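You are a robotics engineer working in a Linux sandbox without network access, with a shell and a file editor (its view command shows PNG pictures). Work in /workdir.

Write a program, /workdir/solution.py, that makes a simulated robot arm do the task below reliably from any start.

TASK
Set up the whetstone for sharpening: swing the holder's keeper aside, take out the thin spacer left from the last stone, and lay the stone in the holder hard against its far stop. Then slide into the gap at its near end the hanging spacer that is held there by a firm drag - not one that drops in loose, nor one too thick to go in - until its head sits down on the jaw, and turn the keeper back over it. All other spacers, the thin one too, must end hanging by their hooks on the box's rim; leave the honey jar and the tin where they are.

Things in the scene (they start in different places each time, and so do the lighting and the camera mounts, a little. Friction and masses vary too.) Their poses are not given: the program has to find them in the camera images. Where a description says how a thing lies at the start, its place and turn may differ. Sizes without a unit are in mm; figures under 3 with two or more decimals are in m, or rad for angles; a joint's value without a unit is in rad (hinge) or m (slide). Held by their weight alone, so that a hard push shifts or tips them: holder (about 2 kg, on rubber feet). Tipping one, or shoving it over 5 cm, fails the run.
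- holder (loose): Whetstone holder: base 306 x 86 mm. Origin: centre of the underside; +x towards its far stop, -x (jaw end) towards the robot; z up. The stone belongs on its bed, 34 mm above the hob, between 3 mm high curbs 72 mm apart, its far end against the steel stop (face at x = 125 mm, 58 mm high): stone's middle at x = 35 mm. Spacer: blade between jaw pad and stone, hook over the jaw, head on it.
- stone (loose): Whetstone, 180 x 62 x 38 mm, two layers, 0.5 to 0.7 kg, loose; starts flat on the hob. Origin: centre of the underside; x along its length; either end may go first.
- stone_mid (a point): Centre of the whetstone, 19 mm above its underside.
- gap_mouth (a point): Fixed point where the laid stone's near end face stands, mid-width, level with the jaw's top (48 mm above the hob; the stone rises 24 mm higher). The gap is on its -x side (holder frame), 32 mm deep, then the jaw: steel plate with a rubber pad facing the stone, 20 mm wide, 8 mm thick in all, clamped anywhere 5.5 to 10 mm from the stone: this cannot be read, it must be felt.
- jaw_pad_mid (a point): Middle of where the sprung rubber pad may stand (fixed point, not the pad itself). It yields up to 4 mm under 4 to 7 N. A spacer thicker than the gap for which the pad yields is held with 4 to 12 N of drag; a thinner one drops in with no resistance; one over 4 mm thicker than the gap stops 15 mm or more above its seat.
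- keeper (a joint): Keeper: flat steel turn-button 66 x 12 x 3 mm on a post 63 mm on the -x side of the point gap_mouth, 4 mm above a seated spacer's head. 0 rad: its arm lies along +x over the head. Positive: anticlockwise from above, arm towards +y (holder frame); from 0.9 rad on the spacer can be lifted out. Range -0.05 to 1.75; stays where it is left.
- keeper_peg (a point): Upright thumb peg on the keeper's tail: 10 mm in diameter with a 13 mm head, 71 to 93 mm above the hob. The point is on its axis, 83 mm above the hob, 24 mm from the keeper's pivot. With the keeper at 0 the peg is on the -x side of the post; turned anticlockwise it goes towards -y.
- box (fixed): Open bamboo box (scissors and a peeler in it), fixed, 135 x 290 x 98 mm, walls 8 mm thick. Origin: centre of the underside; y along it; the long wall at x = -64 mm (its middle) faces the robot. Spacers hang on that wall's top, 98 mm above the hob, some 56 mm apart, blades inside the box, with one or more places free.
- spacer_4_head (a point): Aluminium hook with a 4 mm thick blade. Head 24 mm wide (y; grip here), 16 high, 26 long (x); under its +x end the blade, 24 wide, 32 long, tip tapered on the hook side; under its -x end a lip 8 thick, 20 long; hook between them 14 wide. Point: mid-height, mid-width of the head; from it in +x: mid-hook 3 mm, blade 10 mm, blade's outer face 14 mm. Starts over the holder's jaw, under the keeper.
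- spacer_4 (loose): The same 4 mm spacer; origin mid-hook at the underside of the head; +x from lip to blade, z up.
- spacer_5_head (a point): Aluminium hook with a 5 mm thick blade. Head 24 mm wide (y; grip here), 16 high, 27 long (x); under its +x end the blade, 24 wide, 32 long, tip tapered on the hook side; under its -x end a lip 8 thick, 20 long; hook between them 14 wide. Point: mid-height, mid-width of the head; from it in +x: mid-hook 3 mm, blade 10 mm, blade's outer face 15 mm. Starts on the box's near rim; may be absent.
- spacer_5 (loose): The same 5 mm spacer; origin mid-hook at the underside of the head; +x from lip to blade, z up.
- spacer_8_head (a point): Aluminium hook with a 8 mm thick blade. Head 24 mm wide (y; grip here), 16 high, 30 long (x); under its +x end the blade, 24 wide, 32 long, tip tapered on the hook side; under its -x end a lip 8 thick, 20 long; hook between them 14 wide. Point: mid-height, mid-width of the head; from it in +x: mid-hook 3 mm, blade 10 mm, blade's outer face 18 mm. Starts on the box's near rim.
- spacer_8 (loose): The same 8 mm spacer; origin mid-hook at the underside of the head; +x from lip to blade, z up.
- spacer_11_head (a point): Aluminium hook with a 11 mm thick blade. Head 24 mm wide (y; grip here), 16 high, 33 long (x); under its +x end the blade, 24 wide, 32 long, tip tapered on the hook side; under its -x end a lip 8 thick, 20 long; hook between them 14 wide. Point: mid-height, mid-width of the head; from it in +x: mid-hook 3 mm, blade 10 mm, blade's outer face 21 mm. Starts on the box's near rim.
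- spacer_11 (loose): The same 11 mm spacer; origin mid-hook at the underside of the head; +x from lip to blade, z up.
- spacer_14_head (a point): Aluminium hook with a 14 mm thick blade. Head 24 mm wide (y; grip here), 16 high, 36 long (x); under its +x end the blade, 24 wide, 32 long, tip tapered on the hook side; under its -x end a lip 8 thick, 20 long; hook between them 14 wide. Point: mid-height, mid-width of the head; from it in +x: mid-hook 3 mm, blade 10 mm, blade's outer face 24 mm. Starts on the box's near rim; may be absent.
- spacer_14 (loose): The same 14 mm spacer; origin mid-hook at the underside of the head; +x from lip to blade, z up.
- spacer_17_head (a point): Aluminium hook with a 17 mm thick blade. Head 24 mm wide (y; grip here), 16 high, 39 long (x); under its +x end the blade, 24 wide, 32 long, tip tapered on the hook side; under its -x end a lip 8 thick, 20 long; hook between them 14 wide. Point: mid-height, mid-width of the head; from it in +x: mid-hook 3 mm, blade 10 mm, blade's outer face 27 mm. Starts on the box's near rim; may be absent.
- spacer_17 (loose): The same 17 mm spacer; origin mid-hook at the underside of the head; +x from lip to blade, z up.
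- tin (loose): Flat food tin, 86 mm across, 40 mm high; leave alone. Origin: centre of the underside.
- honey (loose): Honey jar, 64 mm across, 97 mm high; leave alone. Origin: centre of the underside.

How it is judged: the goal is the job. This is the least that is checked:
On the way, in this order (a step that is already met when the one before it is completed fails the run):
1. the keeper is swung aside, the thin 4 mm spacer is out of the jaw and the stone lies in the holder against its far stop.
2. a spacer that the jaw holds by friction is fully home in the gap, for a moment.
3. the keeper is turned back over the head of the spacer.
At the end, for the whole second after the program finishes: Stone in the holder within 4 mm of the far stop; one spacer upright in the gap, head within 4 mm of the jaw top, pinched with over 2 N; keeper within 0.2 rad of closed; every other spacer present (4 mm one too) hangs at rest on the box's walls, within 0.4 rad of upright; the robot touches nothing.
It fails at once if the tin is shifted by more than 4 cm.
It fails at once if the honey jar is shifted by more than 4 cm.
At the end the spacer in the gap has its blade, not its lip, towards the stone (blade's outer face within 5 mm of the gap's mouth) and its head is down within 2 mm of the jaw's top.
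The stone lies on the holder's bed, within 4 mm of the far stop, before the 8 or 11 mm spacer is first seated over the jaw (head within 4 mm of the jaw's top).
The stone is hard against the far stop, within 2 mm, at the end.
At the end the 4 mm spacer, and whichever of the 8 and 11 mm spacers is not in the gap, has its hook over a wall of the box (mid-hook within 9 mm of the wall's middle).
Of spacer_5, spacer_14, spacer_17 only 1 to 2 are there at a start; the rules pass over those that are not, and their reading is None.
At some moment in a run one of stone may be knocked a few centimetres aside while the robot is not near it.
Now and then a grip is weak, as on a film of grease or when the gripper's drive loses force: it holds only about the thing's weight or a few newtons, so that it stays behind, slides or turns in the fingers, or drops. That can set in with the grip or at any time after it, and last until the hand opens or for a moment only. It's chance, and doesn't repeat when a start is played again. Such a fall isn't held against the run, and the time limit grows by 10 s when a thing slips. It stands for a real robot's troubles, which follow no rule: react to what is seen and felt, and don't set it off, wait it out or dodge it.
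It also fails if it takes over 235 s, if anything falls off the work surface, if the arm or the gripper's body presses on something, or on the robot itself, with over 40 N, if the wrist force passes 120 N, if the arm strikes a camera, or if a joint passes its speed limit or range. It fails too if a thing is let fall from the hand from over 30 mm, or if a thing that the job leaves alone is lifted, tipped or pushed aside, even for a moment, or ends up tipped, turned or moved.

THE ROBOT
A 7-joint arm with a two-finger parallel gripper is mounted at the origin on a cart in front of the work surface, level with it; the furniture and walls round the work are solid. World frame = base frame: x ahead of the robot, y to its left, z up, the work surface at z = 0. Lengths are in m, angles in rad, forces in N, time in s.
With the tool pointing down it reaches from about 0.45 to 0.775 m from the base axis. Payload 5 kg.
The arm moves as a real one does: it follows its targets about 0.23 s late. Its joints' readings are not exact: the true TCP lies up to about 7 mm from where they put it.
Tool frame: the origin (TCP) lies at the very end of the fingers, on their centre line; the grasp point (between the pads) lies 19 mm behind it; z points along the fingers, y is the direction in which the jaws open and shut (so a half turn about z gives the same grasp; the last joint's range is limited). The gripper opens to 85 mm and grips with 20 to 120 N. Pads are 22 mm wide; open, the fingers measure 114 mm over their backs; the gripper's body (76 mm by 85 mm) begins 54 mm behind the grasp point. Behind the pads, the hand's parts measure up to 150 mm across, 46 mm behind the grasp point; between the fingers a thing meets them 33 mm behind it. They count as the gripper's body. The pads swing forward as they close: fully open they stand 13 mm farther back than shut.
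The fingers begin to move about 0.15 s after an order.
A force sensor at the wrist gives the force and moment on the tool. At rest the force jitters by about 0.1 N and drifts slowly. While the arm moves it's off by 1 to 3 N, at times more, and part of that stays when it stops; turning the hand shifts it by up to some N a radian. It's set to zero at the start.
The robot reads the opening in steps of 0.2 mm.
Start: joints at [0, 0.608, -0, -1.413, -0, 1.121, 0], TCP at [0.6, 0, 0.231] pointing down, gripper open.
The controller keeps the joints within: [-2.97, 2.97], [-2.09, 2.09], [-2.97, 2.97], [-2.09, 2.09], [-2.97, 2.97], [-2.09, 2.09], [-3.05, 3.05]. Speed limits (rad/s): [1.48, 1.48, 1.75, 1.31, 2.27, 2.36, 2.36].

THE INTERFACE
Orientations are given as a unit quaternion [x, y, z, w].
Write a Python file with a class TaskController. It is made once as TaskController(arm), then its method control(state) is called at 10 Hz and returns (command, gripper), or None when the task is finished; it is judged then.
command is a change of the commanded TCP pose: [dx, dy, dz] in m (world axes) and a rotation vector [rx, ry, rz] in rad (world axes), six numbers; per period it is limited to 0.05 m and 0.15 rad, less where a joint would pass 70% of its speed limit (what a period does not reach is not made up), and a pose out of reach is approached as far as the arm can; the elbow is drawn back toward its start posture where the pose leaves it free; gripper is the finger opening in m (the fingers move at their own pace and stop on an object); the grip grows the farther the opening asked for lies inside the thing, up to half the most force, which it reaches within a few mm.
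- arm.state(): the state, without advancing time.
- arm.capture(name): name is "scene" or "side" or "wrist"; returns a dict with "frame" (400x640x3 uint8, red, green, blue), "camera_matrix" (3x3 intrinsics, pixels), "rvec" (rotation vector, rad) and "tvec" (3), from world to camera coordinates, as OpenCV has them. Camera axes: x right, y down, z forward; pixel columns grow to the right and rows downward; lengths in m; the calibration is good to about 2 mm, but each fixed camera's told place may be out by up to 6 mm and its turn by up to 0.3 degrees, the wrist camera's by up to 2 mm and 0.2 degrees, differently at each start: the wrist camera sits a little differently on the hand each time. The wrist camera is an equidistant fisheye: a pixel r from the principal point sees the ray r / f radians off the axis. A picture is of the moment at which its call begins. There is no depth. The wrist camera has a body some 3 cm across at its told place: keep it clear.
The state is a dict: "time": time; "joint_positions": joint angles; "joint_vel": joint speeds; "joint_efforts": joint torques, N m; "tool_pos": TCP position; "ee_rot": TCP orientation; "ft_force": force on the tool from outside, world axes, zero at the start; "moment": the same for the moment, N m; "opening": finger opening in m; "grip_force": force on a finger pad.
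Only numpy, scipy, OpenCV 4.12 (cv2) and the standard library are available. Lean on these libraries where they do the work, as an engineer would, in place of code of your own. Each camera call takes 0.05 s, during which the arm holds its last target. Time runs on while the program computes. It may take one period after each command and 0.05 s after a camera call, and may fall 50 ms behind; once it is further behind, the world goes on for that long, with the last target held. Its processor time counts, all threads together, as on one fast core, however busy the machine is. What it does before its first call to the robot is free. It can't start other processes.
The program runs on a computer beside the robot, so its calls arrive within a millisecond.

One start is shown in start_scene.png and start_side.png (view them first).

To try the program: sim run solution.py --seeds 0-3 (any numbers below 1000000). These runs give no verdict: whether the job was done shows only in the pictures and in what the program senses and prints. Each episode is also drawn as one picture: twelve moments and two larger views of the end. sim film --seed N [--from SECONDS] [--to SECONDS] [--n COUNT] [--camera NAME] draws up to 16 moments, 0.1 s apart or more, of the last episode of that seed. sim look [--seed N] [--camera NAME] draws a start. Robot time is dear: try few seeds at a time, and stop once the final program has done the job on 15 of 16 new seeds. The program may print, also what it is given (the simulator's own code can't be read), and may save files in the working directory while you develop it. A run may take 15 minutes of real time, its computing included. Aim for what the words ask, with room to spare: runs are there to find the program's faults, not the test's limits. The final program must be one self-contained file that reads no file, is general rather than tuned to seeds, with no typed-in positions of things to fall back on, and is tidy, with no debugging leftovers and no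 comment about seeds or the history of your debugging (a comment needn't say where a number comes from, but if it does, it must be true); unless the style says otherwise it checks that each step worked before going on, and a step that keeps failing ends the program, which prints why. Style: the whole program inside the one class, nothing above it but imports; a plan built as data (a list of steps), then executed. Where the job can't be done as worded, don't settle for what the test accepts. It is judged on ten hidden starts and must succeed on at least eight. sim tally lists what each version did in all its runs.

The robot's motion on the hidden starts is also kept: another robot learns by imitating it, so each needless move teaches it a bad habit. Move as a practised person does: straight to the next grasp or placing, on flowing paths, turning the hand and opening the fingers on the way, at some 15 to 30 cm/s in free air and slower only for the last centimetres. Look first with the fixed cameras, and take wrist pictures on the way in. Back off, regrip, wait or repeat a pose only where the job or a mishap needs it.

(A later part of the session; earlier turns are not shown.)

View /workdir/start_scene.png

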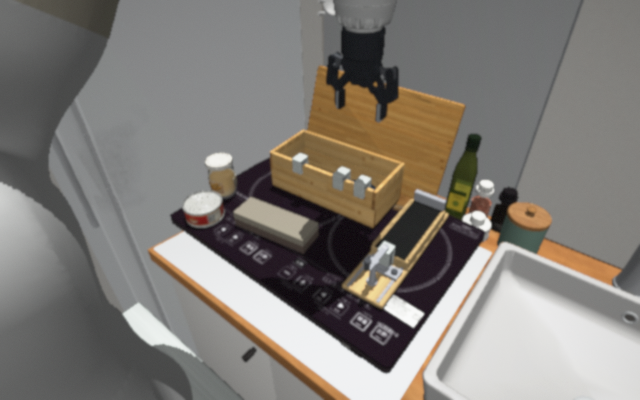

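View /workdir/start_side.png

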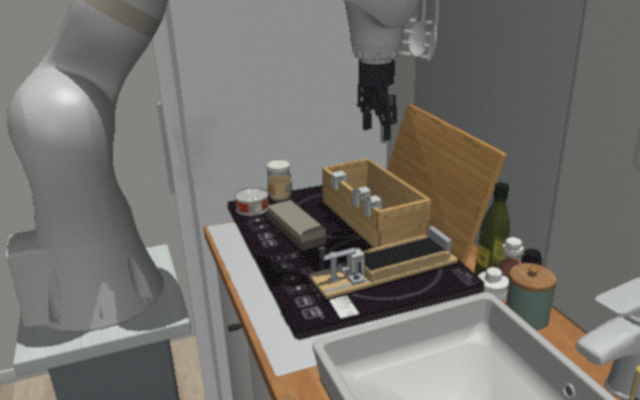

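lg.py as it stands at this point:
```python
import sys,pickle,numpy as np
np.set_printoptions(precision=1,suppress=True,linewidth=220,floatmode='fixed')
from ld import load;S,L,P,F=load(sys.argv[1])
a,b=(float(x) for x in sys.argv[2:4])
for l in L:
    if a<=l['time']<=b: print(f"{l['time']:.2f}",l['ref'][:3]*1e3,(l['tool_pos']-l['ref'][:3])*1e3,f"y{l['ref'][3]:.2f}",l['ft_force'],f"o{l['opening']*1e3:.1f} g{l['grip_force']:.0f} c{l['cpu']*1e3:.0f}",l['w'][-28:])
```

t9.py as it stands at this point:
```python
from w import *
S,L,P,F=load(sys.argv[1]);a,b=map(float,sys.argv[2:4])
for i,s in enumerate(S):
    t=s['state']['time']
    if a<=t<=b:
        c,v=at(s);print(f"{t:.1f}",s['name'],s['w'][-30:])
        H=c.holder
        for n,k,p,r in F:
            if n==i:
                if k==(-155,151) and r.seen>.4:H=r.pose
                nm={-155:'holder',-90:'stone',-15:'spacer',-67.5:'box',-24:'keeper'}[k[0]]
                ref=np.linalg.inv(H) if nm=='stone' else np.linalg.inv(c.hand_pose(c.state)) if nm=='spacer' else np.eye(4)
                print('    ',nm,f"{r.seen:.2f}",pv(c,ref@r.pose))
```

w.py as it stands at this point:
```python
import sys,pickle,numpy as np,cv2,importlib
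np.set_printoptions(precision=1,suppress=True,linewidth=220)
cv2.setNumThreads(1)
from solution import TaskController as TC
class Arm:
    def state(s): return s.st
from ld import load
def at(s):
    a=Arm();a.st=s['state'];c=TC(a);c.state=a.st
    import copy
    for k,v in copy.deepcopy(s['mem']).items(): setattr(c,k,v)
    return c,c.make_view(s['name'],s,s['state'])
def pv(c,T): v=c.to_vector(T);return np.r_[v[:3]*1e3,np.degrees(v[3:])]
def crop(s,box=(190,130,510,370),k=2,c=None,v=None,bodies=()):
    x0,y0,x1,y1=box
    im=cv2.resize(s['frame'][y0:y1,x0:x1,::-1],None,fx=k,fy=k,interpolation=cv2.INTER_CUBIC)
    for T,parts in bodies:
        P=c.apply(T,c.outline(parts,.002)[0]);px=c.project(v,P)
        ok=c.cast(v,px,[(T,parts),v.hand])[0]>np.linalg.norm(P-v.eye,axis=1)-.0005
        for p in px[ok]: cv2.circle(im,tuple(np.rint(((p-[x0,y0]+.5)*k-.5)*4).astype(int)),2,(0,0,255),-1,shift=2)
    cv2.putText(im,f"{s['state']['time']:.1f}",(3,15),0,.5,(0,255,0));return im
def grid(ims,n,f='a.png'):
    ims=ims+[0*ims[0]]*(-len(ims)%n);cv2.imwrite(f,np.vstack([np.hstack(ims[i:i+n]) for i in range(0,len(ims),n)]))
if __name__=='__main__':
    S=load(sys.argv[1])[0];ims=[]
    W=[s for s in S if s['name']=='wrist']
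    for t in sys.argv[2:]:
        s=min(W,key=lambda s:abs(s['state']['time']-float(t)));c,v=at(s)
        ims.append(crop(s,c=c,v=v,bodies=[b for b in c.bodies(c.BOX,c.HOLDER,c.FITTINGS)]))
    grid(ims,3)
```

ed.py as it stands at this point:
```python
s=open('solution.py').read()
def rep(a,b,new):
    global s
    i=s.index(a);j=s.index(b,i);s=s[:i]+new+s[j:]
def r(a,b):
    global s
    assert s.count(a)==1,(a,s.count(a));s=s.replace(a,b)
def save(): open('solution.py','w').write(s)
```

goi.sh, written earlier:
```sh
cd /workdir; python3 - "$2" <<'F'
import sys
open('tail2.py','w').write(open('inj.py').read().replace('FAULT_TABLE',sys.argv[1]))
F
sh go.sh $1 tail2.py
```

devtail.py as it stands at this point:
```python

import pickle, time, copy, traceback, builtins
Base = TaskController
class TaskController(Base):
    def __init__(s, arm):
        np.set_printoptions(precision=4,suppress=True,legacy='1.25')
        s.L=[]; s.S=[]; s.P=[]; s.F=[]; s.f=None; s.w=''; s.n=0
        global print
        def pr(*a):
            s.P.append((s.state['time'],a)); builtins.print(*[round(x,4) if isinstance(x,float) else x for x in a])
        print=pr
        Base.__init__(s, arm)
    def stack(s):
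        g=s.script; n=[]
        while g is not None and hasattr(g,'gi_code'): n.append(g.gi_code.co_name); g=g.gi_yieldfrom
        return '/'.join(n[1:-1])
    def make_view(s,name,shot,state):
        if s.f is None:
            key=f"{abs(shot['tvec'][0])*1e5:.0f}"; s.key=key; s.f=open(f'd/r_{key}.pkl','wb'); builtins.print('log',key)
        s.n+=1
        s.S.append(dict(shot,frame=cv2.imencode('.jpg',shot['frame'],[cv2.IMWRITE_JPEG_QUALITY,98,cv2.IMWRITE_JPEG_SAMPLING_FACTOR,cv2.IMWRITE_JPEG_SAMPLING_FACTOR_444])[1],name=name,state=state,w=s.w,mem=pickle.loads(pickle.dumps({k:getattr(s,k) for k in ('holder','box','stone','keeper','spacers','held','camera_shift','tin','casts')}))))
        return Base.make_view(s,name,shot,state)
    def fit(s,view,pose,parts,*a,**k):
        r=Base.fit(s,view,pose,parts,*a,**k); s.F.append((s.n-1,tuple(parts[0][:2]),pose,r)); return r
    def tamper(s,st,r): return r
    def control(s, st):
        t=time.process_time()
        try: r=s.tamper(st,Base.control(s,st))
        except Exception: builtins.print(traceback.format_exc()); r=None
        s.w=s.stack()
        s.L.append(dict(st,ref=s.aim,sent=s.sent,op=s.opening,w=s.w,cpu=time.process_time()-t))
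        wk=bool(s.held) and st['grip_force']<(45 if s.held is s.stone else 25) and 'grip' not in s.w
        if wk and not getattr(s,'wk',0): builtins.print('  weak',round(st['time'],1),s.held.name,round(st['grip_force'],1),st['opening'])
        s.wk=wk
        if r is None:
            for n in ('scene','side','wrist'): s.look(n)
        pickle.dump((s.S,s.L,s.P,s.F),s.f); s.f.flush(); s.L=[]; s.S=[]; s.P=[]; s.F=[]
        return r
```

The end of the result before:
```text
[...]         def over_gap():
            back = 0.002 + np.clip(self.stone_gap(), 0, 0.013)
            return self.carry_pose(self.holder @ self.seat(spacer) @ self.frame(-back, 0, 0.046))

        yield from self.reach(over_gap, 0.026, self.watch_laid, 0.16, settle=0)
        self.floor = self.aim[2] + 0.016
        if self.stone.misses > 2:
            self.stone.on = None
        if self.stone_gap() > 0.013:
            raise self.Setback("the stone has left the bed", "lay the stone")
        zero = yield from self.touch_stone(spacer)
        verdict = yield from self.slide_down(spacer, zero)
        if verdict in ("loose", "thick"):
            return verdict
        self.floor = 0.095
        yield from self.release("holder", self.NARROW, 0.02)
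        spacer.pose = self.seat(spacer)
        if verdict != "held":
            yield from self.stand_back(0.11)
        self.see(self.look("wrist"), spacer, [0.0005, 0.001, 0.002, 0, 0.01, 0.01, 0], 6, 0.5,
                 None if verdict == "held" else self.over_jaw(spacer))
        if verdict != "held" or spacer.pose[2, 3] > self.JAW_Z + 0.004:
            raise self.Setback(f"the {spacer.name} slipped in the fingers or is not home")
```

```bash
cd /workdir && python3 - <<'E'
for f in ('devtail.py','inj.py'):
    s=open(f).read()
    s=s.replace("        if r is None:\n","        if r is None:\n            builtins.print('end gap',round(s.stone_gap()*1e3,1),[(q.size,q.on) for q in s.spacers])\n")
    if f=='inj.py':
        s+='''
    shoved=False
    def release(s,on,*a):
        if s.held is s.stone and on=='holder' and not s.shoved and ('shove',0,0,0,0) in s.FAULTS.get(s.key,[]):
            s.shoved=True; s.SNUG=1
            yield from s.move([s.frame(*(s.holder[:3,:3]@[-.0065,.003,0.0005]))@s.to_pose(s.aim)],.02); yield from s.pause(4)
        yield from Base.release(s,on,*a)
    def fit_spacer(s):
        s.SNUG=.002
        yield from Base.fit_spacer(s)
'''
    open(f,'w').write(s)
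E
sh goi.sh 100,101,102,103 "{'31349':[('shove',0,0,0,0)],'31673':[('shove',0,0,0,0),('8 mm',1,20,60,.02392)]}"
```

```text
seed 100: ran (40.27 s, 0.42 s of it while the program computed)
  peaks (forces smoothed over 0.04 s; joint_speed as a share of its limit): {'wrist_N': 26.75, 'joint_speed': 0.45}
  printed:
    log 31349
    fix 0.8306 0.7553 0.8402
    stone 2.8429 1 [ 0.4673  0.0646  0.      1.3897 -0.      0.    ]
    keeper 1.2205 0.7238
    slid 14.5917 0.75 0.9583 [ 0.0001  0.      0.0005  0.002  -0.0099 -0.    ]
    gap 8 0.1498 0.0001 [-3.2645  1.0419 15.7528]
    gap 11 6.2873 0.0003 [-3.5561  1.2108 22.5393]
    keeper 0.0303 0.8528
    end gap -0.7 [(4, 'box'), (11, 'holder'), (8, 'box'), (14, 'box')]
seed 101: ran (33.28 s, 1.08 s of it while the program computed)
  peaks (forces smoothed over 0.04 s; joint_speed as a share of its limit): {'wrist_N': 32.33, 'joint_speed': 0.51}
  printed:
    log 31673
    fix 0.8228 0.8275 0.8058
    stone 2.9666 1 [ 0.4252  0.0821  0.      1.7753 -0.      0.    ]
    keeper 1.2353 0.7447
      weak 7.0 4 mm spacer 17.7 0.023408
    slid 7.8333 0.6312 0.8581 [-0.0015  0.0004 -0.0017  0.0006  0.0482  0.    ]
    INJECT 24.5833 8 mm
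      weak 24.8 8 mm spacer 3.1 0.02387
    27.0 s, fit a spacer: the 8 mm spacer meets nothing firm
    30.3 s, lay the stone: the 8 mm spacer does not hang on the rim
    30.9 s, lay the stone: the 8 mm spacer is neither on the rim nor in the jaw
    31.0 s, lay the stone: the 8 mm spacer is neither on the rim nor in the jaw
    31.2 s, lay the stone: the 8 mm spacer is neither on the rim nor in the jaw
    31.4 s, lay the stone: the 8 mm spacer is neither on the rim nor in the jaw
    Giving up: could not lay the stone.
    end gap 5.4 [(4, 'box'), (17, 'box'), (8, None), (14, 'box'), (11, 'box')]
seed 102: ran (41.63 s, 0.23 s of it while the program computed)
  peaks (forces smoothed over 0.04 s; joint_speed as a share of its limit): {'wrist_N': 26.51, 'joint_speed': 0.47}
  printed:
    log 30307
    fix 0.7524 0.7792 0.7537
    stone 3.3486 1 [ 0.5026  0.0624 -0.      1.7107  0.      0.    ]
    keeper 1.2751 0.7373
    slid 7.175 0.6512 0.9176 [-0.0014  0.0009 -0.0016  0.0005  0.0559  0.    ]
    slid 15.925 0.6667 0.9808 [-0.0013 -0.0001 -0.0049  0.0007 -0.0079 -0.    ]
    gap 8 0.1351 0.0006 [-3.0438  1.0995 16.6926]
    gap 11 6.5834 -0.0013 [-1.7739  0.9438 17.3169]
    keeper -0.0114 0.8846
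    end gap -0.1 [(4, 'box'), (8, 'box'), (11, 'holder'), (5, 'box')]
seed 103: ran (39.92 s, 0.17 s of it while the program computed)
  peaks (forces smoothed over 0.04 s; joint_speed as a share of its limit): {'wrist_N': 29.99, 'joint_speed': 0.39}
  printed:
    log 31488
    fix 0.879 0.8841 0.8573
    stone 2.8798 1 [ 0.4313  0.0918  0.      0.9459 -0.      0.    ]
    keeper 1.2544 0.5532
    slid 8.3667 0.7113 0.9223 [-0.001  -0.0002 -0.0025  0.0005  0.0147  0.    ]
    gap 8 -0.0316 0.0015 [-0.7748  0.2519  6.0328]
      weak 29.8 11 mm spacer 22.1 0.023408
    gap 11 5.0096 0.0003 [-2.3755  1.3288 26.3156]
    keeper 0.0229 0.801
    end gap -0.1 [(4, 'box'), (11, 'holder'), (8, 'box'), (14, 'box')]
seed 100 drawn, picture: /workdir/pics/film_95_100.png
seed 101 drawn, picture: /workdir/pics/film_95_101.png
seed 102 drawn, picture: /workdir/pics/film_95_102.png
seed 103 drawn, picture: /workdir/pics/film_95_103.png
4 run
```

```bash
cd /workdir && python3 lg.py 31349 20.5 26 | cut -c1-140; python3 t9.py 31673 27 30.3 | grep -v "box\|-[0-9][0-9]\.[0-9]  " | head -60; python3 t9.py 30307 15.5 18 | grep -v holder;  python3 lg.py 30307 17.5 20 | cut -c1-140; python3 w.py 31673 27.3 28 28.7 29.4 30.2 31
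```

View /workdir/a.png

```text
20.64 [557.7 111.8 119.5] [  4.9 -37.5  15.9] y0.09 [-0.1  0.1  0.3] o38.0 g0 c0 pacer/pick_spacer/reach/move
20.74 [557.7 111.8 110.5] [  3.1 -21.3  22.6] y0.09 [0.3 1.6 0.1] o38.0 g0 c0 pacer/pick_spacer/reach/move
20.84 [557.9 108.6 100.7] [ 1.4 -6.5 27.7] y0.09 [0.7 0.8 0.9] o38.0 g0 c78 pacer/pick_spacer/reach/move
20.99 [557.9 108.6 100.7] [ 0.3  1.6 18.3] y0.09 [-0.4  1.1  0.2] o38.0 g0 c1 acer/pick_spacer/reach/pause
21.09 [557.9 108.6 100.7] [ 0.1  2.2 11.4] y0.09 [ 0.1  0.2 -0.3] o38.0 g0 c0 acer/pick_spacer/reach/pause
21.19 [557.9 108.6 100.7] [0.0 1.4 5.6] y0.09 [-0.3 -0.1 -0.2] o38.0 g0 c0 pacer/pick_spacer/grip/pause
21.29 [557.9 108.6 100.7] [-0.0  0.6  2.0] y0.09 [-0.0 -0.2 -0.4] o38.0 g0 c0 pacer/pick_spacer/grip/pause
21.39 [557.9 108.6 100.7] [-0.0  0.3  0.7] y0.09 [ 0.1  0.3 -0.2] o32.0 g0 c0 pacer/pick_spacer/grip/pause
21.49 [557.9 108.6 116.4] [  0.0   0.2 -15.2] y0.09 [-3.5  0.4 12.2] o22.9 g36 c4 spacer/try_in_gap/reach/move
21.59 [557.9 108.6 132.1] [ -0.1   0.1 -30.4] y0.09 [ 0.0  0.1 -1.3] o22.9 g36 c0 spacer/try_in_gap/reach/move
21.69 [557.2 106.6 147.3] [  0.6   2.0 -41.4] y0.09 [ 0.1  0.1 -1.9] o22.9 g36 c52 spacer/try_in_gap/reach/move
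21.84 [551.8  91.7 158.9] [  6.1  16.8 -41.2] y0.08 [-0.4  0.4 -2.3] o22.9 g36 c0 spacer/try_in_gap/reach/move
21.94 [543.7  69.1 160.1] [ 13.9  38.2 -30.7] y0.05 [ 0.8  0.8 -0.6] o22.9 g36 c0 spacer/try_in_gap/reach/move
22.04 [536.5  45.4 160.1] [ 19.4  56.8 -18.7] y0.03 [0.4 0.9 0.0] o22.9 g36 c77 spacer/try_in_gap/reach/move
22.19 [528.7  21.9 160.2] [22.2 65.2 -5.9] y0.01 [ 0.3  1.6 -0.1] o22.9 g36 c2 spacer/try_in_gap/reach/move
22.29 [520.9  -1.7 160.3] [24.8 72.8 -1.9] y-0.01 [ 0.4  0.6 -0.3] o22.9 g36 c1 spacer/try_in_gap/reach/move
22.39 [513.1 -24.9 160.2] [26.2 75.7 -0.4] y-0.03 [0.1 0.6 0.3] o22.9 g36 c146 spacer/try_in_gap/reach/move
22.54 [505.3 -48.3 160.3] [24.4 69.5 -0.0] y-0.05 [ 0.1  0.7 -0.8] o22.9 g36 c0 spacer/try_in_gap/reach/move
22.64 [497.5 -71.8 160.3] [25.7 73.4 -0.1] y-0.07 [0.3 0.7 0.2] o22.9 g36 c0 spacer/try_in_gap/reach/move
22.74 [490.2 -95.0 160.3] [26.0 75.5  0.0] y-0.09 [ 0.5  0.2 -0.2] o22.9 g36 c86 spacer/try_in_gap/reach/move
22.89 [ 485.7 -108.4  151.9] [20.7 59.4  8.4] y-0.11 [ 0.1  0.9 -0.8] o22.9 g36 c0 spacer/try_in_gap/reach/move
22.99 [ 483.2 -115.3  138.0] [16.9 47.3 21.9] y-0.11 [-0.0  0.5 -0.4] o22.9 g36 c0 spacer/try_in_gap/reach/move
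23.09 [ 480.8 -121.4  123.9] [13.4 35.5 33.2] y-0.12 [-0.0 -0.3  0.7] o22.9 g36 c165 spacer/try_in_gap/reach/move
23.24 [ 480.7 -121.8  114.8] [ 6.8 16.5 33.9] y-0.12 [-0.1 -0.3  0.4] o22.9 g36 c0 spacer/try_in_gap/reach/move
23.34 [ 480.7 -121.8  106.0] [ 3.9  8.7 33.6] y-0.12 [ 0.2 -1.0 -0.9] o22.9 g36 c0 spacer/try_in_gap/reach/move
23.44 [ 481.5 -121.1   97.3] [ 1.2  3.3 31.7] y-0.12 [-0.9 -0.4 -0.6] o22.9 g36 c164 spacer/try_in_gap/reach/move
23.59 [ 482.2 -121.2   94.3] [-1.0 -0.0 21.0] y-0.12 [ 0.1 -0.4 -0.5] o22.9 g36 c2 try_in_gap/touch_stone/nudge
23.69 [ 482.9 -121.3   91.3] [-1.8 -0.3 16.5] y-0.12 [ 0.2 -0.4 -1.1] o22.9 g36 c0 try_in_gap/touch_stone/nudge
23.79 [ 483.6 -121.4   88.8] [-2.1 -0.1 12.6] y-0.12 [ 0.1  0.4 -0.6] o22.9 g36 c0 try_in_gap/touch_stone/nudge
23.89 [ 484.3 -121.5   87.6] [-2.3  0.1  8.9] y-0.12 [ 0.0  0.3 -0.7] o22.9 g36 c0 try_in_gap/touch_stone/nudge
23.99 [ 485.0 -121.5   86.9] [-2.3  0.2  6.0] y-0.12 [ 0.1  0.4 -0.9] o22.9 g36 c0 try_in_gap/touch_stone/nudge
24.09 [ 485.7 -121.6   86.6] [-2.4  0.2  3.8] y-0.12 [ 0.3  0.2 -0.8] o22.9 g36 c1 try_in_gap/touch_stone/nudge
24.19 [ 486.4 -121.7   86.5] [-2.4  0.3  2.2] y-0.12 [-0.0  0.1 -0.6] o22.9 g36 c0 try_in_gap/touch_stone/nudge
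24.29 [ 484.3 -121.5   83.5] [ 0.2 -0.0  4.1] y-0.12 [-3.4  0.4  1.1] o22.9 g36 c0 /try_in_gap/slide_down/nudge
24.39 [ 484.1 -121.4   80.5] [ 0.5 -0.0  6.3] y-0.12 [-5.6  0.8  2.6] o22.9 g36 c0 /try_in_gap/slide_down/nudge
24.49 [ 484.0 -121.4   77.5] [ 0.5 -0.1  8.1] y-0.12 [-3.9  0.2  1.6] o22.9 g36 c0 /try_in_gap/slide_down/nudge
24.59 [ 484.0 -121.4   74.5] [ 0.5 -0.1  9.3] y-0.12 [-1.8  0.4  0.3] o22.9 g36 c0 /try_in_gap/slide_down/nudge
24.69 [ 484.0 -121.4   71.5] [ 0.4 -0.0  9.8] y-0.12 [-0.1  0.1 -0.6] o22.9 g36 c0 /try_in_gap/slide_down/nudge
24.79 [ 484.0 -121.4   68.5] [ 0.2 -0.0 10.0] y-0.12 [ 0.1  0.1 -0.7] o22.9 g36 c0 /try_in_gap/slide_down/nudge
24.89 [ 484.0 -121.4   65.5] [ 0.1 -0.0 10.0] y-0.12 [ 0.3  0.2 -0.7] o22.9 g36 c0 /try_in_gap/slide_down/nudge
24.99 [ 484.0 -121.4   62.5] [ 0.0 -0.0 10.1] y-0.12 [ 0.1  0.2 -0.6] o22.9 g36 c0 /try_in_gap/slide_down/nudge
25.09 [ 484.0 -121.4   59.5] [ 0.0 -0.0 10.1] y-0.12 [-0.0  0.2 -0.4] o22.9 g36 c1 /try_in_gap/slide_down/nudge
25.19 [ 483.9 -121.4   56.5] [ 0.0 -0.0 10.1] y-0.12 [-0.2  0.2 -0.3] o22.9 g36 c1 /try_in_gap/slide_down/nudge
25.29 [ 483.9 -121.4   54.9] [ 0.0 -0.0  8.7] y-0.12 [ 0.1  0.1 -0.6] o22.9 g36 c0 /try_in_gap/slide_down/nudge
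25.39 [ 483.9 -121.4   54.1] [ 0.0 -0.0  6.5] y-0.12 [-0.1  0.2 -0.8] o22.9 g36 c0 /try_in_gap/slide_down/nudge
25.49 [ 483.9 -121.4   53.6] [-0.0  0.0  4.5] y-0.12 [ 0.0  0.1 -0.6] o22.9 g36 c0 /try_in_gap/slide_down/nudge
25.59 [ 483.9 -121.4   53.1] [-0.0  0.0  3.0] y-0.12 [ 0.1  0.2 -0.5] o22.9 g36 c0 /try_in_gap/slide_down/nudge
25.69 [ 483.9 -121.4   52.6] [-0.0  0.0  2.2] y-0.12 [-0.3  0.2 -0.5] o22.9 g36 c0 /try_in_gap/slide_down/nudge
25.79 [ 483.9 -121.4   52.1] [-0.0  0.0  1.9] y-0.12 [ 0.0  0.1 -0.8] o22.9 g36 c0 /try_in_gap/slide_down/nudge
25.89 [ 483.9 -121.4   51.6] [-0.0  0.0  1.8] y-0.12 [ 0.1  0.1 -0.5] o22.9 g36 c2 /try_in_gap/slide_down/nudge
25.99 [ 483.9 -121.4   51.1] [-0.0  0.0  1.7] y-0.12 [ 0.2  0.1 -0.6] o22.9 g36 c1 /try_in_gap/slide_down/nudge
27.1 wrist one/clear_away/hang/reach/move
27.5 wrist one/clear_away/hang/reach/move
     spacer 0.01 [ 0.2  0.7 -4.6  0.  -0.  -0. ]
     spacer 0.13 [-0.3  0.5 -4.3  0.  -1.9 -0. ]
     spacer 0.15 [-0.3  0.6 -4.3 -0.  -1.9  0. ]
27.8 wrist one/clear_away/hang/reach/move
     spacer 0.32 [ 0.2 -3.5 -4.6 -0.  -0.   0. ]
     spacer 0.30 [-0.6 -0.4 -4.4 -0.  -1.3  0. ]
     spacer 0.25 [-0.6 -0.4 -4.4 -0.  -1.3  0. ]
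28.2 wrist one/clear_away/hang/reach/move
     spacer 0.08 [ 0.4 -1.  -4.7 -0.  -0.   0. ]
     spacer 0.13 [-0.   0.  -4.4  0.  -2.3 -0. ]
     spacer 0.14 [ 0.   0.1 -4.4  0.  -2.3 -0. ]
28.5 wrist one/clear_away/hang/reach/move
     spacer 0.08 [ 0.4 -0.6 -4.7 -0.  -0.   0. ]
     spacer 0.18 [ 0.2  0.1 -4.8 -0.  -3.5  0. ]
     spacer 0.20 [ 0.2  0.1 -4.8 -0.  -3.3  0. ]
28.9 wrist one/clear_away/hang/reach/move
     spacer 0.09 [ 0.1  3.3 -4.6  0.  -0.  -0. ]
     spacer 0.22 [-1.2  2.  -4.5  0.   0.3  0. ]
     spacer 0.20 [-1.2  2.2 -4.5  0.   0.5  0. ]
29.2 wrist one/clear_away/hang/reach/move
     spacer 0.10 [ 0.3  1.8 -4.7  0.  -0.  -0. ]
     spacer 0.31 [-2.4  0.7 -3.6  0.   4.4  0. ]
     spacer 0.39 [-2.3  0.7 -3.6  0.   4.4  0. ]
29.6 wrist one/clear_away/hang/reach/move
     spacer 0.04 [ 0.2  1.  -4.6 -0.  -0.   0. ]
     spacer 0.11 [-0.1  0.8 -7.   0.  -0.6 -0. ]
     spacer 0.14 [-1.5  0.7 -6.3  0.  -0.8 -0. ]
15.6 wrist lay_stone/reach/move
15.9 wrist lay_stone/reach/move
     stone 0.67 [-41.1 218.6 119.5 -75.2   0.   -0. ]
     stone 0.96 [-40.4 218.2 115.  -75.2  -0.1  -0. ]
     stone 0.98 [-40.4 217.8 114.5 -75.1  -0.9  -0. ]
     stone 0.61 [-37.9 217.5 100.2 -75.1  -0.2  -0. ]
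     stone 0.98 [-40.4 218.1 114.6 -75.1  -0.4  -0. ]
16.3 wrist lay_stone/reach/move
     stone 0.92 [-24.6 177.8 129.2 -60.6  -0.4  -0. ]
16.6 wrist lay_stone/reach/move
     stone 0.98 [ -8.7 127.9 131.2 -43.5  -0.2  -0. ]
17.0 wrist lay_stone/reach/move
     stone 0.98 [  7.2  78.1 132.4 -26.5  -0.1  -0. ]
17.3 wrist lay_stone/reach/move
     stone 0.96 [ 22.9  31.2 130.1 -10.7   0.   -0. ]
17.7 wrist lay_stone/reach/move
17.57 [ 543.7 -161.7   77.2] [-3.0 11.0 39.6] y-0.05 [-0.8 -0.2 -5.5] o61.1 g66 c0 lay_stone/reach/move
17.68 [ 543.7 -161.5   68.2] [-1.6  6.2 36.3] y-0.05 [-0.1 -0.4 -5.7] o61.1 g66 c24 lay_stone/reach/move
17.82 [ 543.7 -161.5   59.4] [-0.5  1.8 28.8] y-0.05 [-0.4 -0.1 -6.0] o61.1 g66 c0 lay_stone/reach/move
17.93 [ 543.7 -161.5   50.6] [-0.1  0.4 28.5] y-0.05 [ 0.2 -0.5 -5.9] o61.1 g66 c0 lay_stone/reach/move
18.02 [ 543.8 -161.1   41.7] [-0.1 -0.3 28.8] y-0.05 [-0.0 -0.1 -6.2] o61.1 g66 c21 lay_stone/reach/move
18.18 [ 543.8 -161.1   41.7] [-0.1 -0.3 17.4] y-0.05 [ 0.0  0.3 -6.1] o61.1 g66 c0 lay_stone/reach/pause
18.27 [ 543.8 -161.1   41.7] [-0.1 -0.2 10.5] y-0.05 [ 0.0  0.6 -6.2] o61.1 g66 c0 lay_stone/reach/pause
18.38 [ 543.8 -161.1   41.7] [-0.2 -0.1  5.0] y-0.05 [-0.4 -0.0 -6.4] o61.1 g66 c0 lay_stone/reach/pause
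18.48 [ 544.5 -161.1   41.7] [-0.9  0.1  1.7] y-0.05 [ 0.3 -0.2 -6.6] o61.1 g66 c1 lay_stone/feel/nudge
18.57 [ 545.1 -161.2   41.7] [-1.6  0.1  0.4] y-0.05 [ 0.0 -0.2 -6.2] o61.1 g66 c0 lay_stone/feel/nudge
18.68 [ 545.8 -161.2   41.7] [-2.1  0.2  0.0] y-0.05 [-0.2  0.1 -6.2] o61.1 g66 c0 lay_stone/feel/nudge
18.77 [ 546.5 -161.2   41.7] [-2.4  0.2 -0.1] y-0.05 [-0.2  0.0 -5.9] o61.1 g66 c0 lay_stone/feel/nudge
18.88 [ 547.2 -161.3   41.7] [-2.5  0.2 -0.2] y-0.05 [-0.2  0.2 -6.0] o61.1 g66 c0 lay_stone/feel/nudge
18.98 [ 547.9 -161.3   41.7] [-2.5  0.2 -0.2] y-0.05 [-0.0  0.2 -6.2] o61.1 g66 c0 lay_stone/feel/nudge
19.07 [ 548.6 -161.4   41.7] [-2.6  0.2 -0.2] y-0.05 [ 0.0  0.3 -6.3] o61.1 g66 c0 lay_stone/feel/nudge
19.18 [ 546.7 -161.3   41.7] [ 0.0  0.0 -0.2] y-0.05 [-3.6 -0.1 -5.5] o61.1 g66 c0 lay_stone/feel/pause
19.27 [ 546.7 -161.3   41.0] [0.0 0.0 0.4] y-0.05 [-6.6  0.3 -3.6] o61.1 g66 c0 lay_stone/feel/nudge
19.38 [ 546.7 -161.3   40.3] [0.0 0.0 1.1] y-0.05 [-4.0  0.1 -4.2] o61.1 g66 c0 lay_stone/feel/nudge
19.48 [ 546.7 -161.3   39.6] [-0.0  0.0  1.6] y-0.05 [-1.7  0.2 -5.1] o61.1 g66 c0 lay_stone/feel/nudge
19.57 [ 546.7 -161.3   38.9] [-0.1  0.0  2.0] y-0.05 [-0.5  0.2 -5.8] o61.1 g66 c0 lay_stone/feel/nudge
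19.68 [ 546.7 -161.3   38.2] [-0.1  0.0  2.1] y-0.05 [ 0.1  0.2 -6.1] o61.1 g66 c0 lay_stone/feel/nudge
19.77 [ 546.7 -161.3   37.5] [-0.2  0.1  2.1] y-0.05 [-0.1  0.2 -6.3] o61.1 g66 c0 lay_stone/feel/nudge
19.88 [ 546.7 -161.3   36.8] [-0.2  0.1  2.1] y-0.05 [-0.9  0.2 -4.5] o61.1 g66 c0 lay_stone/feel/nudge
19.98 [ 546.7 -161.3   38.4] [-0.3  0.1  0.0] y-0.05 [-5.9  0.6  3.1] o61.1 g67 c0 lay_stone/feel/pause
```

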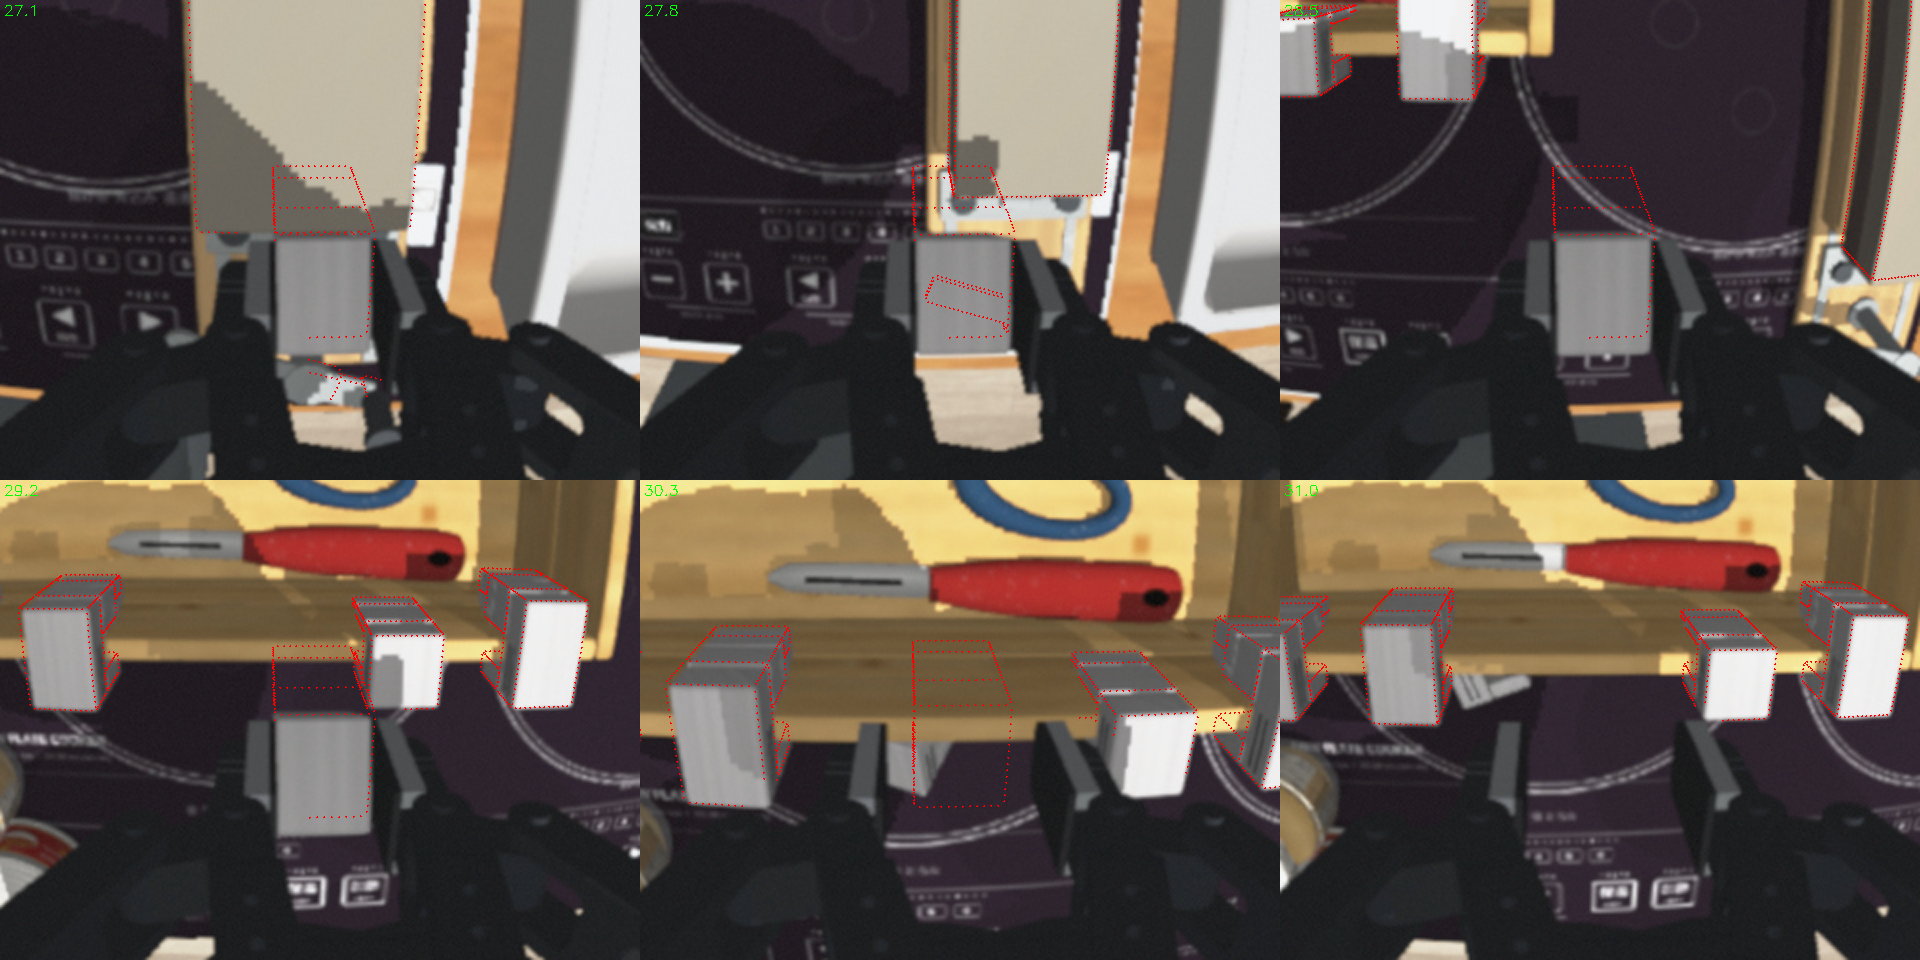

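```bash
cd /workdir && python3 lg.py 31349 16.5 19.5 | cut -c1-140; python3 t9.py 31349 18 23.5 | grep -v "spacer 0\|spacer 1\|box"; python3 - <<'E'
from ed import *
r('''            if (zero - self.state["ft_force"]) @ ahead > press:
''','''            resistance = (zero - self.state["ft_force"]) @ ahead
            if resistance > press:
''')
r('''if crept > gap + 0.011:''','''if crept > (0.008 if resistance < 2.5 else gap + 0.011):''')
r('''step = 0.0012 if 0.003 < crept < gap + 0.002 else 0.0007''','''step = 0.0012 if resistance > 2.5 and crept < gap + 0.002 else 0.0007''')
r('''        rough = max((fit(self.shifted(pose, -sunk), [0.001, 0.001, 0.003, 0, 0.07, 0.004, 0], 14)
                     for sunk in ((0.003, 0.012, 0.021) if is_stone else (0.004,))), key=lambda result: result.seen)
''','''        slips = [(0.003, 0), (0.012, 0), (0.021, 0)] if is_stone else [(0.004, 0), (0, 0.2), (0, 0.4)]
        guesses = [pose @ self.to_pose([*pivot - [0, 0, sunk], 0, pitch, 0]) @ self.frame(*-pivot) for sunk, pitch in slips]
        rough = max((fit(guess, [0.0015, 0.001, 0.003, 0, 0.07, 0.004, 0], 14) for guess in guesses),
                    key=lambda result: result.seen)
''')
r('''self.apply(moved.pose - pose, pivot)[2] < 0.001:''','''self.apply(moved.pose - pose, pivot)[2] < 0.003:''')
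save()
E
```

```text
16.59 [ 589.2 -133.8   38.6] [-2.5  0.3 -0.2] y-0.13 [ 0.1  0.2 -5.8] o61.1 g66 c0 lay_stone/feel/nudge
16.69 [ 589.9 -133.9   38.6] [-2.5  0.4 -0.2] y-0.13 [ 0.0 -0.1 -5.8] o61.1 g66 c0 lay_stone/feel/nudge
16.79 [ 590.6 -134.0   38.6] [-2.5  0.4 -0.2] y-0.13 [ 0.1  0.1 -6.0] o61.1 g66 c0 lay_stone/feel/nudge
16.89 [ 588.3 -133.7   38.6] [ 0.0  0.0 -0.3] y-0.13 [-8.2  1.2 -3.0] o61.1 g67 c0 lay_stone/feel/pause
16.99 [ 588.3 -133.7   37.9] [0.0 0.0 0.3] y-0.13 [-11.2   1.8  -0.7] o61.1 g67 c0 lay_stone/feel/nudge
17.09 [ 588.3 -133.7   37.2] [0.0 0.0 1.0] y-0.13 [-7.0  1.2 -2.0] o61.1 g67 c0 lay_stone/feel/nudge
17.19 [ 588.3 -133.7   36.5] [-0.0  0.0  1.6] y-0.13 [-3.2  0.6 -4.0] o61.1 g67 c0 lay_stone/feel/nudge
17.29 [ 588.3 -133.7   35.8] [-0.1  0.0  1.9] y-0.13 [-0.8  0.2 -5.6] o61.1 g67 c0 lay_stone/feel/nudge
17.39 [ 588.3 -133.7   35.1] [-0.1  0.0  2.1] y-0.13 [-0.1  0.1 -5.9] o61.1 g66 c0 lay_stone/feel/nudge
17.49 [ 588.3 -133.7   34.4] [-0.2  0.0  2.1] y-0.13 [ 0.0 -0.0 -5.9] o61.1 g66 c0 lay_stone/feel/nudge
17.59 [ 588.3 -133.7   33.7] [-0.2  0.0  2.1] y-0.13 [ 0.0  0.2 -5.9] o61.1 g66 c0 lay_stone/feel/nudge
17.69 [ 588.3 -133.7   35.2] [-0.2  0.0 -0.0] y-0.13 [-4.9  1.1  7.6] o61.1 g68 c0 lay_stone/feel/pause
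17.79 [ 586.8 -132.8   35.3] [ 1.3 -0.9 -0.2] y-0.13 [-8.8  2.1 18.3] o61.1 g69 c0 lay_stone/release/move
17.89 [ 585.3 -131.8   35.4] [ 2.8 -1.8 -0.3] y-0.13 [-5.8  0.9 12.1] o61.1 g69 c0 lay_stone/release/move
17.99 [ 583.8 -130.9   35.5] [ 4.3 -2.7 -0.3] y-0.13 [ 2.4 -2.6  1.2] o61.1 g67 c0 lay_stone/release/move
18.09 [ 582.3 -129.9   35.7] [ 5.0 -3.1 -0.4] y-0.13 [ 2.0 -1.0 -1.8] o61.1 g67 c0 lay_stone/release/move
18.19 [ 582.3 -129.9   35.7] [ 3.6 -2.2 -0.4] y-0.13 [ 1.3 -0.5 -3.6] o61.1 g67 c1 lay_stone/release/pause
18.29 [ 582.3 -129.9   35.7] [ 2.1 -1.3 -0.3] y-0.13 [ 0.9 -0.7 -3.9] o61.1 g67 c0 lay_stone/release/pause
18.39 [ 582.3 -129.9   35.7] [ 1.0 -0.7 -0.2] y-0.13 [ 0.8 -0.4 -4.5] o61.1 g67 c0 lay_stone/release/pause
18.49 [ 582.3 -129.9   35.7] [ 0.3 -0.2 -0.2] y-0.13 [ 0.5 -0.4 -4.7] o61.1 g67 c0 lay_stone/release/pause
18.59 [ 582.3 -129.9   35.7] [ 0.1 -0.1 -0.2] y-0.13 [ 0.5 -0.4 -4.7] o61.1 g67 c0 _stone/release/release/pause
18.69 [ 582.3 -129.9   35.7] [-0.0 -0.0 -0.1] y-0.13 [ 0.6 -0.4 -4.8] o61.1 g67 c0 _stone/release/release/pause
18.79 [ 582.4 -130.0   45.7] [ -0.1   0.0 -10.1] y-0.13 [-0.2  0.0  0.2] o67.0 g0 c2 y_stone/release/release/move
18.89 [ 582.5 -130.0   55.7] [ -0.2   0.0 -19.5] y-0.13 [-0.1 -0.2 -0.2] o70.1 g0 c0 y_stone/release/release/move
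18.99 [ 582.5 -130.0   71.6] [ -0.2   0.0 -32.6] y-0.13 [-0.1  0.4 -0.5] o70.1 g0 c90 pacer/pick_spacer/reach/move
19.14 [ 582.5 -130.0   87.5] [ -0.1   0.0 -40.6] y-0.13 [-0.2  0.0 -1.1] o70.1 g0 c0 pacer/pick_spacer/reach/move
19.24 [ 581.8 -123.5  105.5] [  0.6  -6.5 -49.4] y-0.12 [ 0.2  0.5 -0.9] o70.1 g0 c0 pacer/pick_spacer/reach/move
19.34 [ 581.1 -115.8  123.8] [  1.5 -13.8 -55.4] y-0.11 [ 0.1 -0.3 -0.8] o70.1 g0 c0 pacer/pick_spacer/reach/move
19.44 [ 579.6 -101.2  135.0] [  3.0 -26.6 -51.6] y-0.10 [ 0.2 -0.3 -0.3] o70.1 g0 c42 pacer/pick_spacer/reach/move
19.0 wrist lay_stone/release/release/move
     holder 0.68 [ 554.  -129.1   -1.7   -7.2    0.    -0. ]
     stone 0.97 [28.4  3.  34.2  0.2 -0.1 -0. ]
     stone 0.30 [35.   2.8 33.8  0.1  0.1 -0.1]
     stone 0.61 [28.3  2.9 34.   0.1  0.1 -0.1]
19.4 wrist _spacer/pick_spacer/reach/move
19.8 wrist _spacer/pick_spacer/reach/move
20.1 wrist _spacer/pick_spacer/reach/move
20.5 wrist _spacer/pick_spacer/reach/move
20.8 wrist _spacer/pick_spacer/reach/move
21.7 wrist t_spacer/try_in_gap/reach/move
     holder 0.70 [ 552.8 -131.1   -1.2   -7.2    0.    -0. ]
     stone 0.82 [28.8  3.9 33.7  0.3  0.  -0.1]
     stone 0.80 [35.5  2.7 33.   0.1  0.2 -0.2]
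     stone 0.80 [26.6  2.8 33.   0.1  0.2 -0.2]
22.0 wrist t_spacer/try_in_gap/reach/move
     holder 0.46 [ 552.3 -131.7   -1.2   -7.     0.    -0. ]
     stone 0.85 [34.4  3.9 34.4  0.3  0.4 -0.3]
     stone 0.87 [35.   3.2 33.9  0.1  0.5 -0.5]
     stone 0.71 [27.5  2.7 33.5  0.2  0.4 -0.5]
22.4 wrist t_spacer/try_in_gap/reach/move
     holder 0.42 [ 552.  -131.    -1.3   -6.9    0.    -0. ]
     stone 0.65 [34.8  3.5 34.6  0.1  0.4 -0.9]
     stone 0.53 [34.9  1.2 34.2 -0.2 -0.1 -0.2]
     stone 0.44 [34.5  0.5 33.8 -0.1 -0.1  0. ]
22.7 wrist t_spacer/try_in_gap/reach/move
     holder 0.43 [ 552.3 -130.6   -1.4   -6.9    0.    -0. ]
     stone 0.66 [35.1 -0.3 33.9 -0.3  0.2 -1.1]
     stone 0.55 [35.   0.4 34.  -0.2 -0.2 -0. ]
     stone 0.34 [26.9  0.5 34.1 -0.3 -0.1 -0.1]
23.1 wrist t_spacer/try_in_gap/reach/move
     holder 0.83 [ 552.4 -129.8   -1.5   -6.9    0.    -0. ]
     stone 0.75 [36.2  1.  34.6 -0.5  0.  -1.3]
     stone 0.69 [36.3  1.6 34.8 -0.4 -0.1 -0.3]
     stone 0.48 [26.9  1.9 34.5 -0.  -0.  -0.3]
23.4 wrist t_spacer/try_in_gap/reach/move
     holder 0.90 [ 553.2 -129.3   -1.4   -7.1    0.    -0. ]
     stone 0.94 [35.9  3.5 32.9 -0.2 -0.2 -1.3]
     stone 0.85 [36.1  3.9 34.  -0.1  0.  -0.2]
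     stone 0.56 [27.   4.  34.1 -0.1  0.  -0.2]
```

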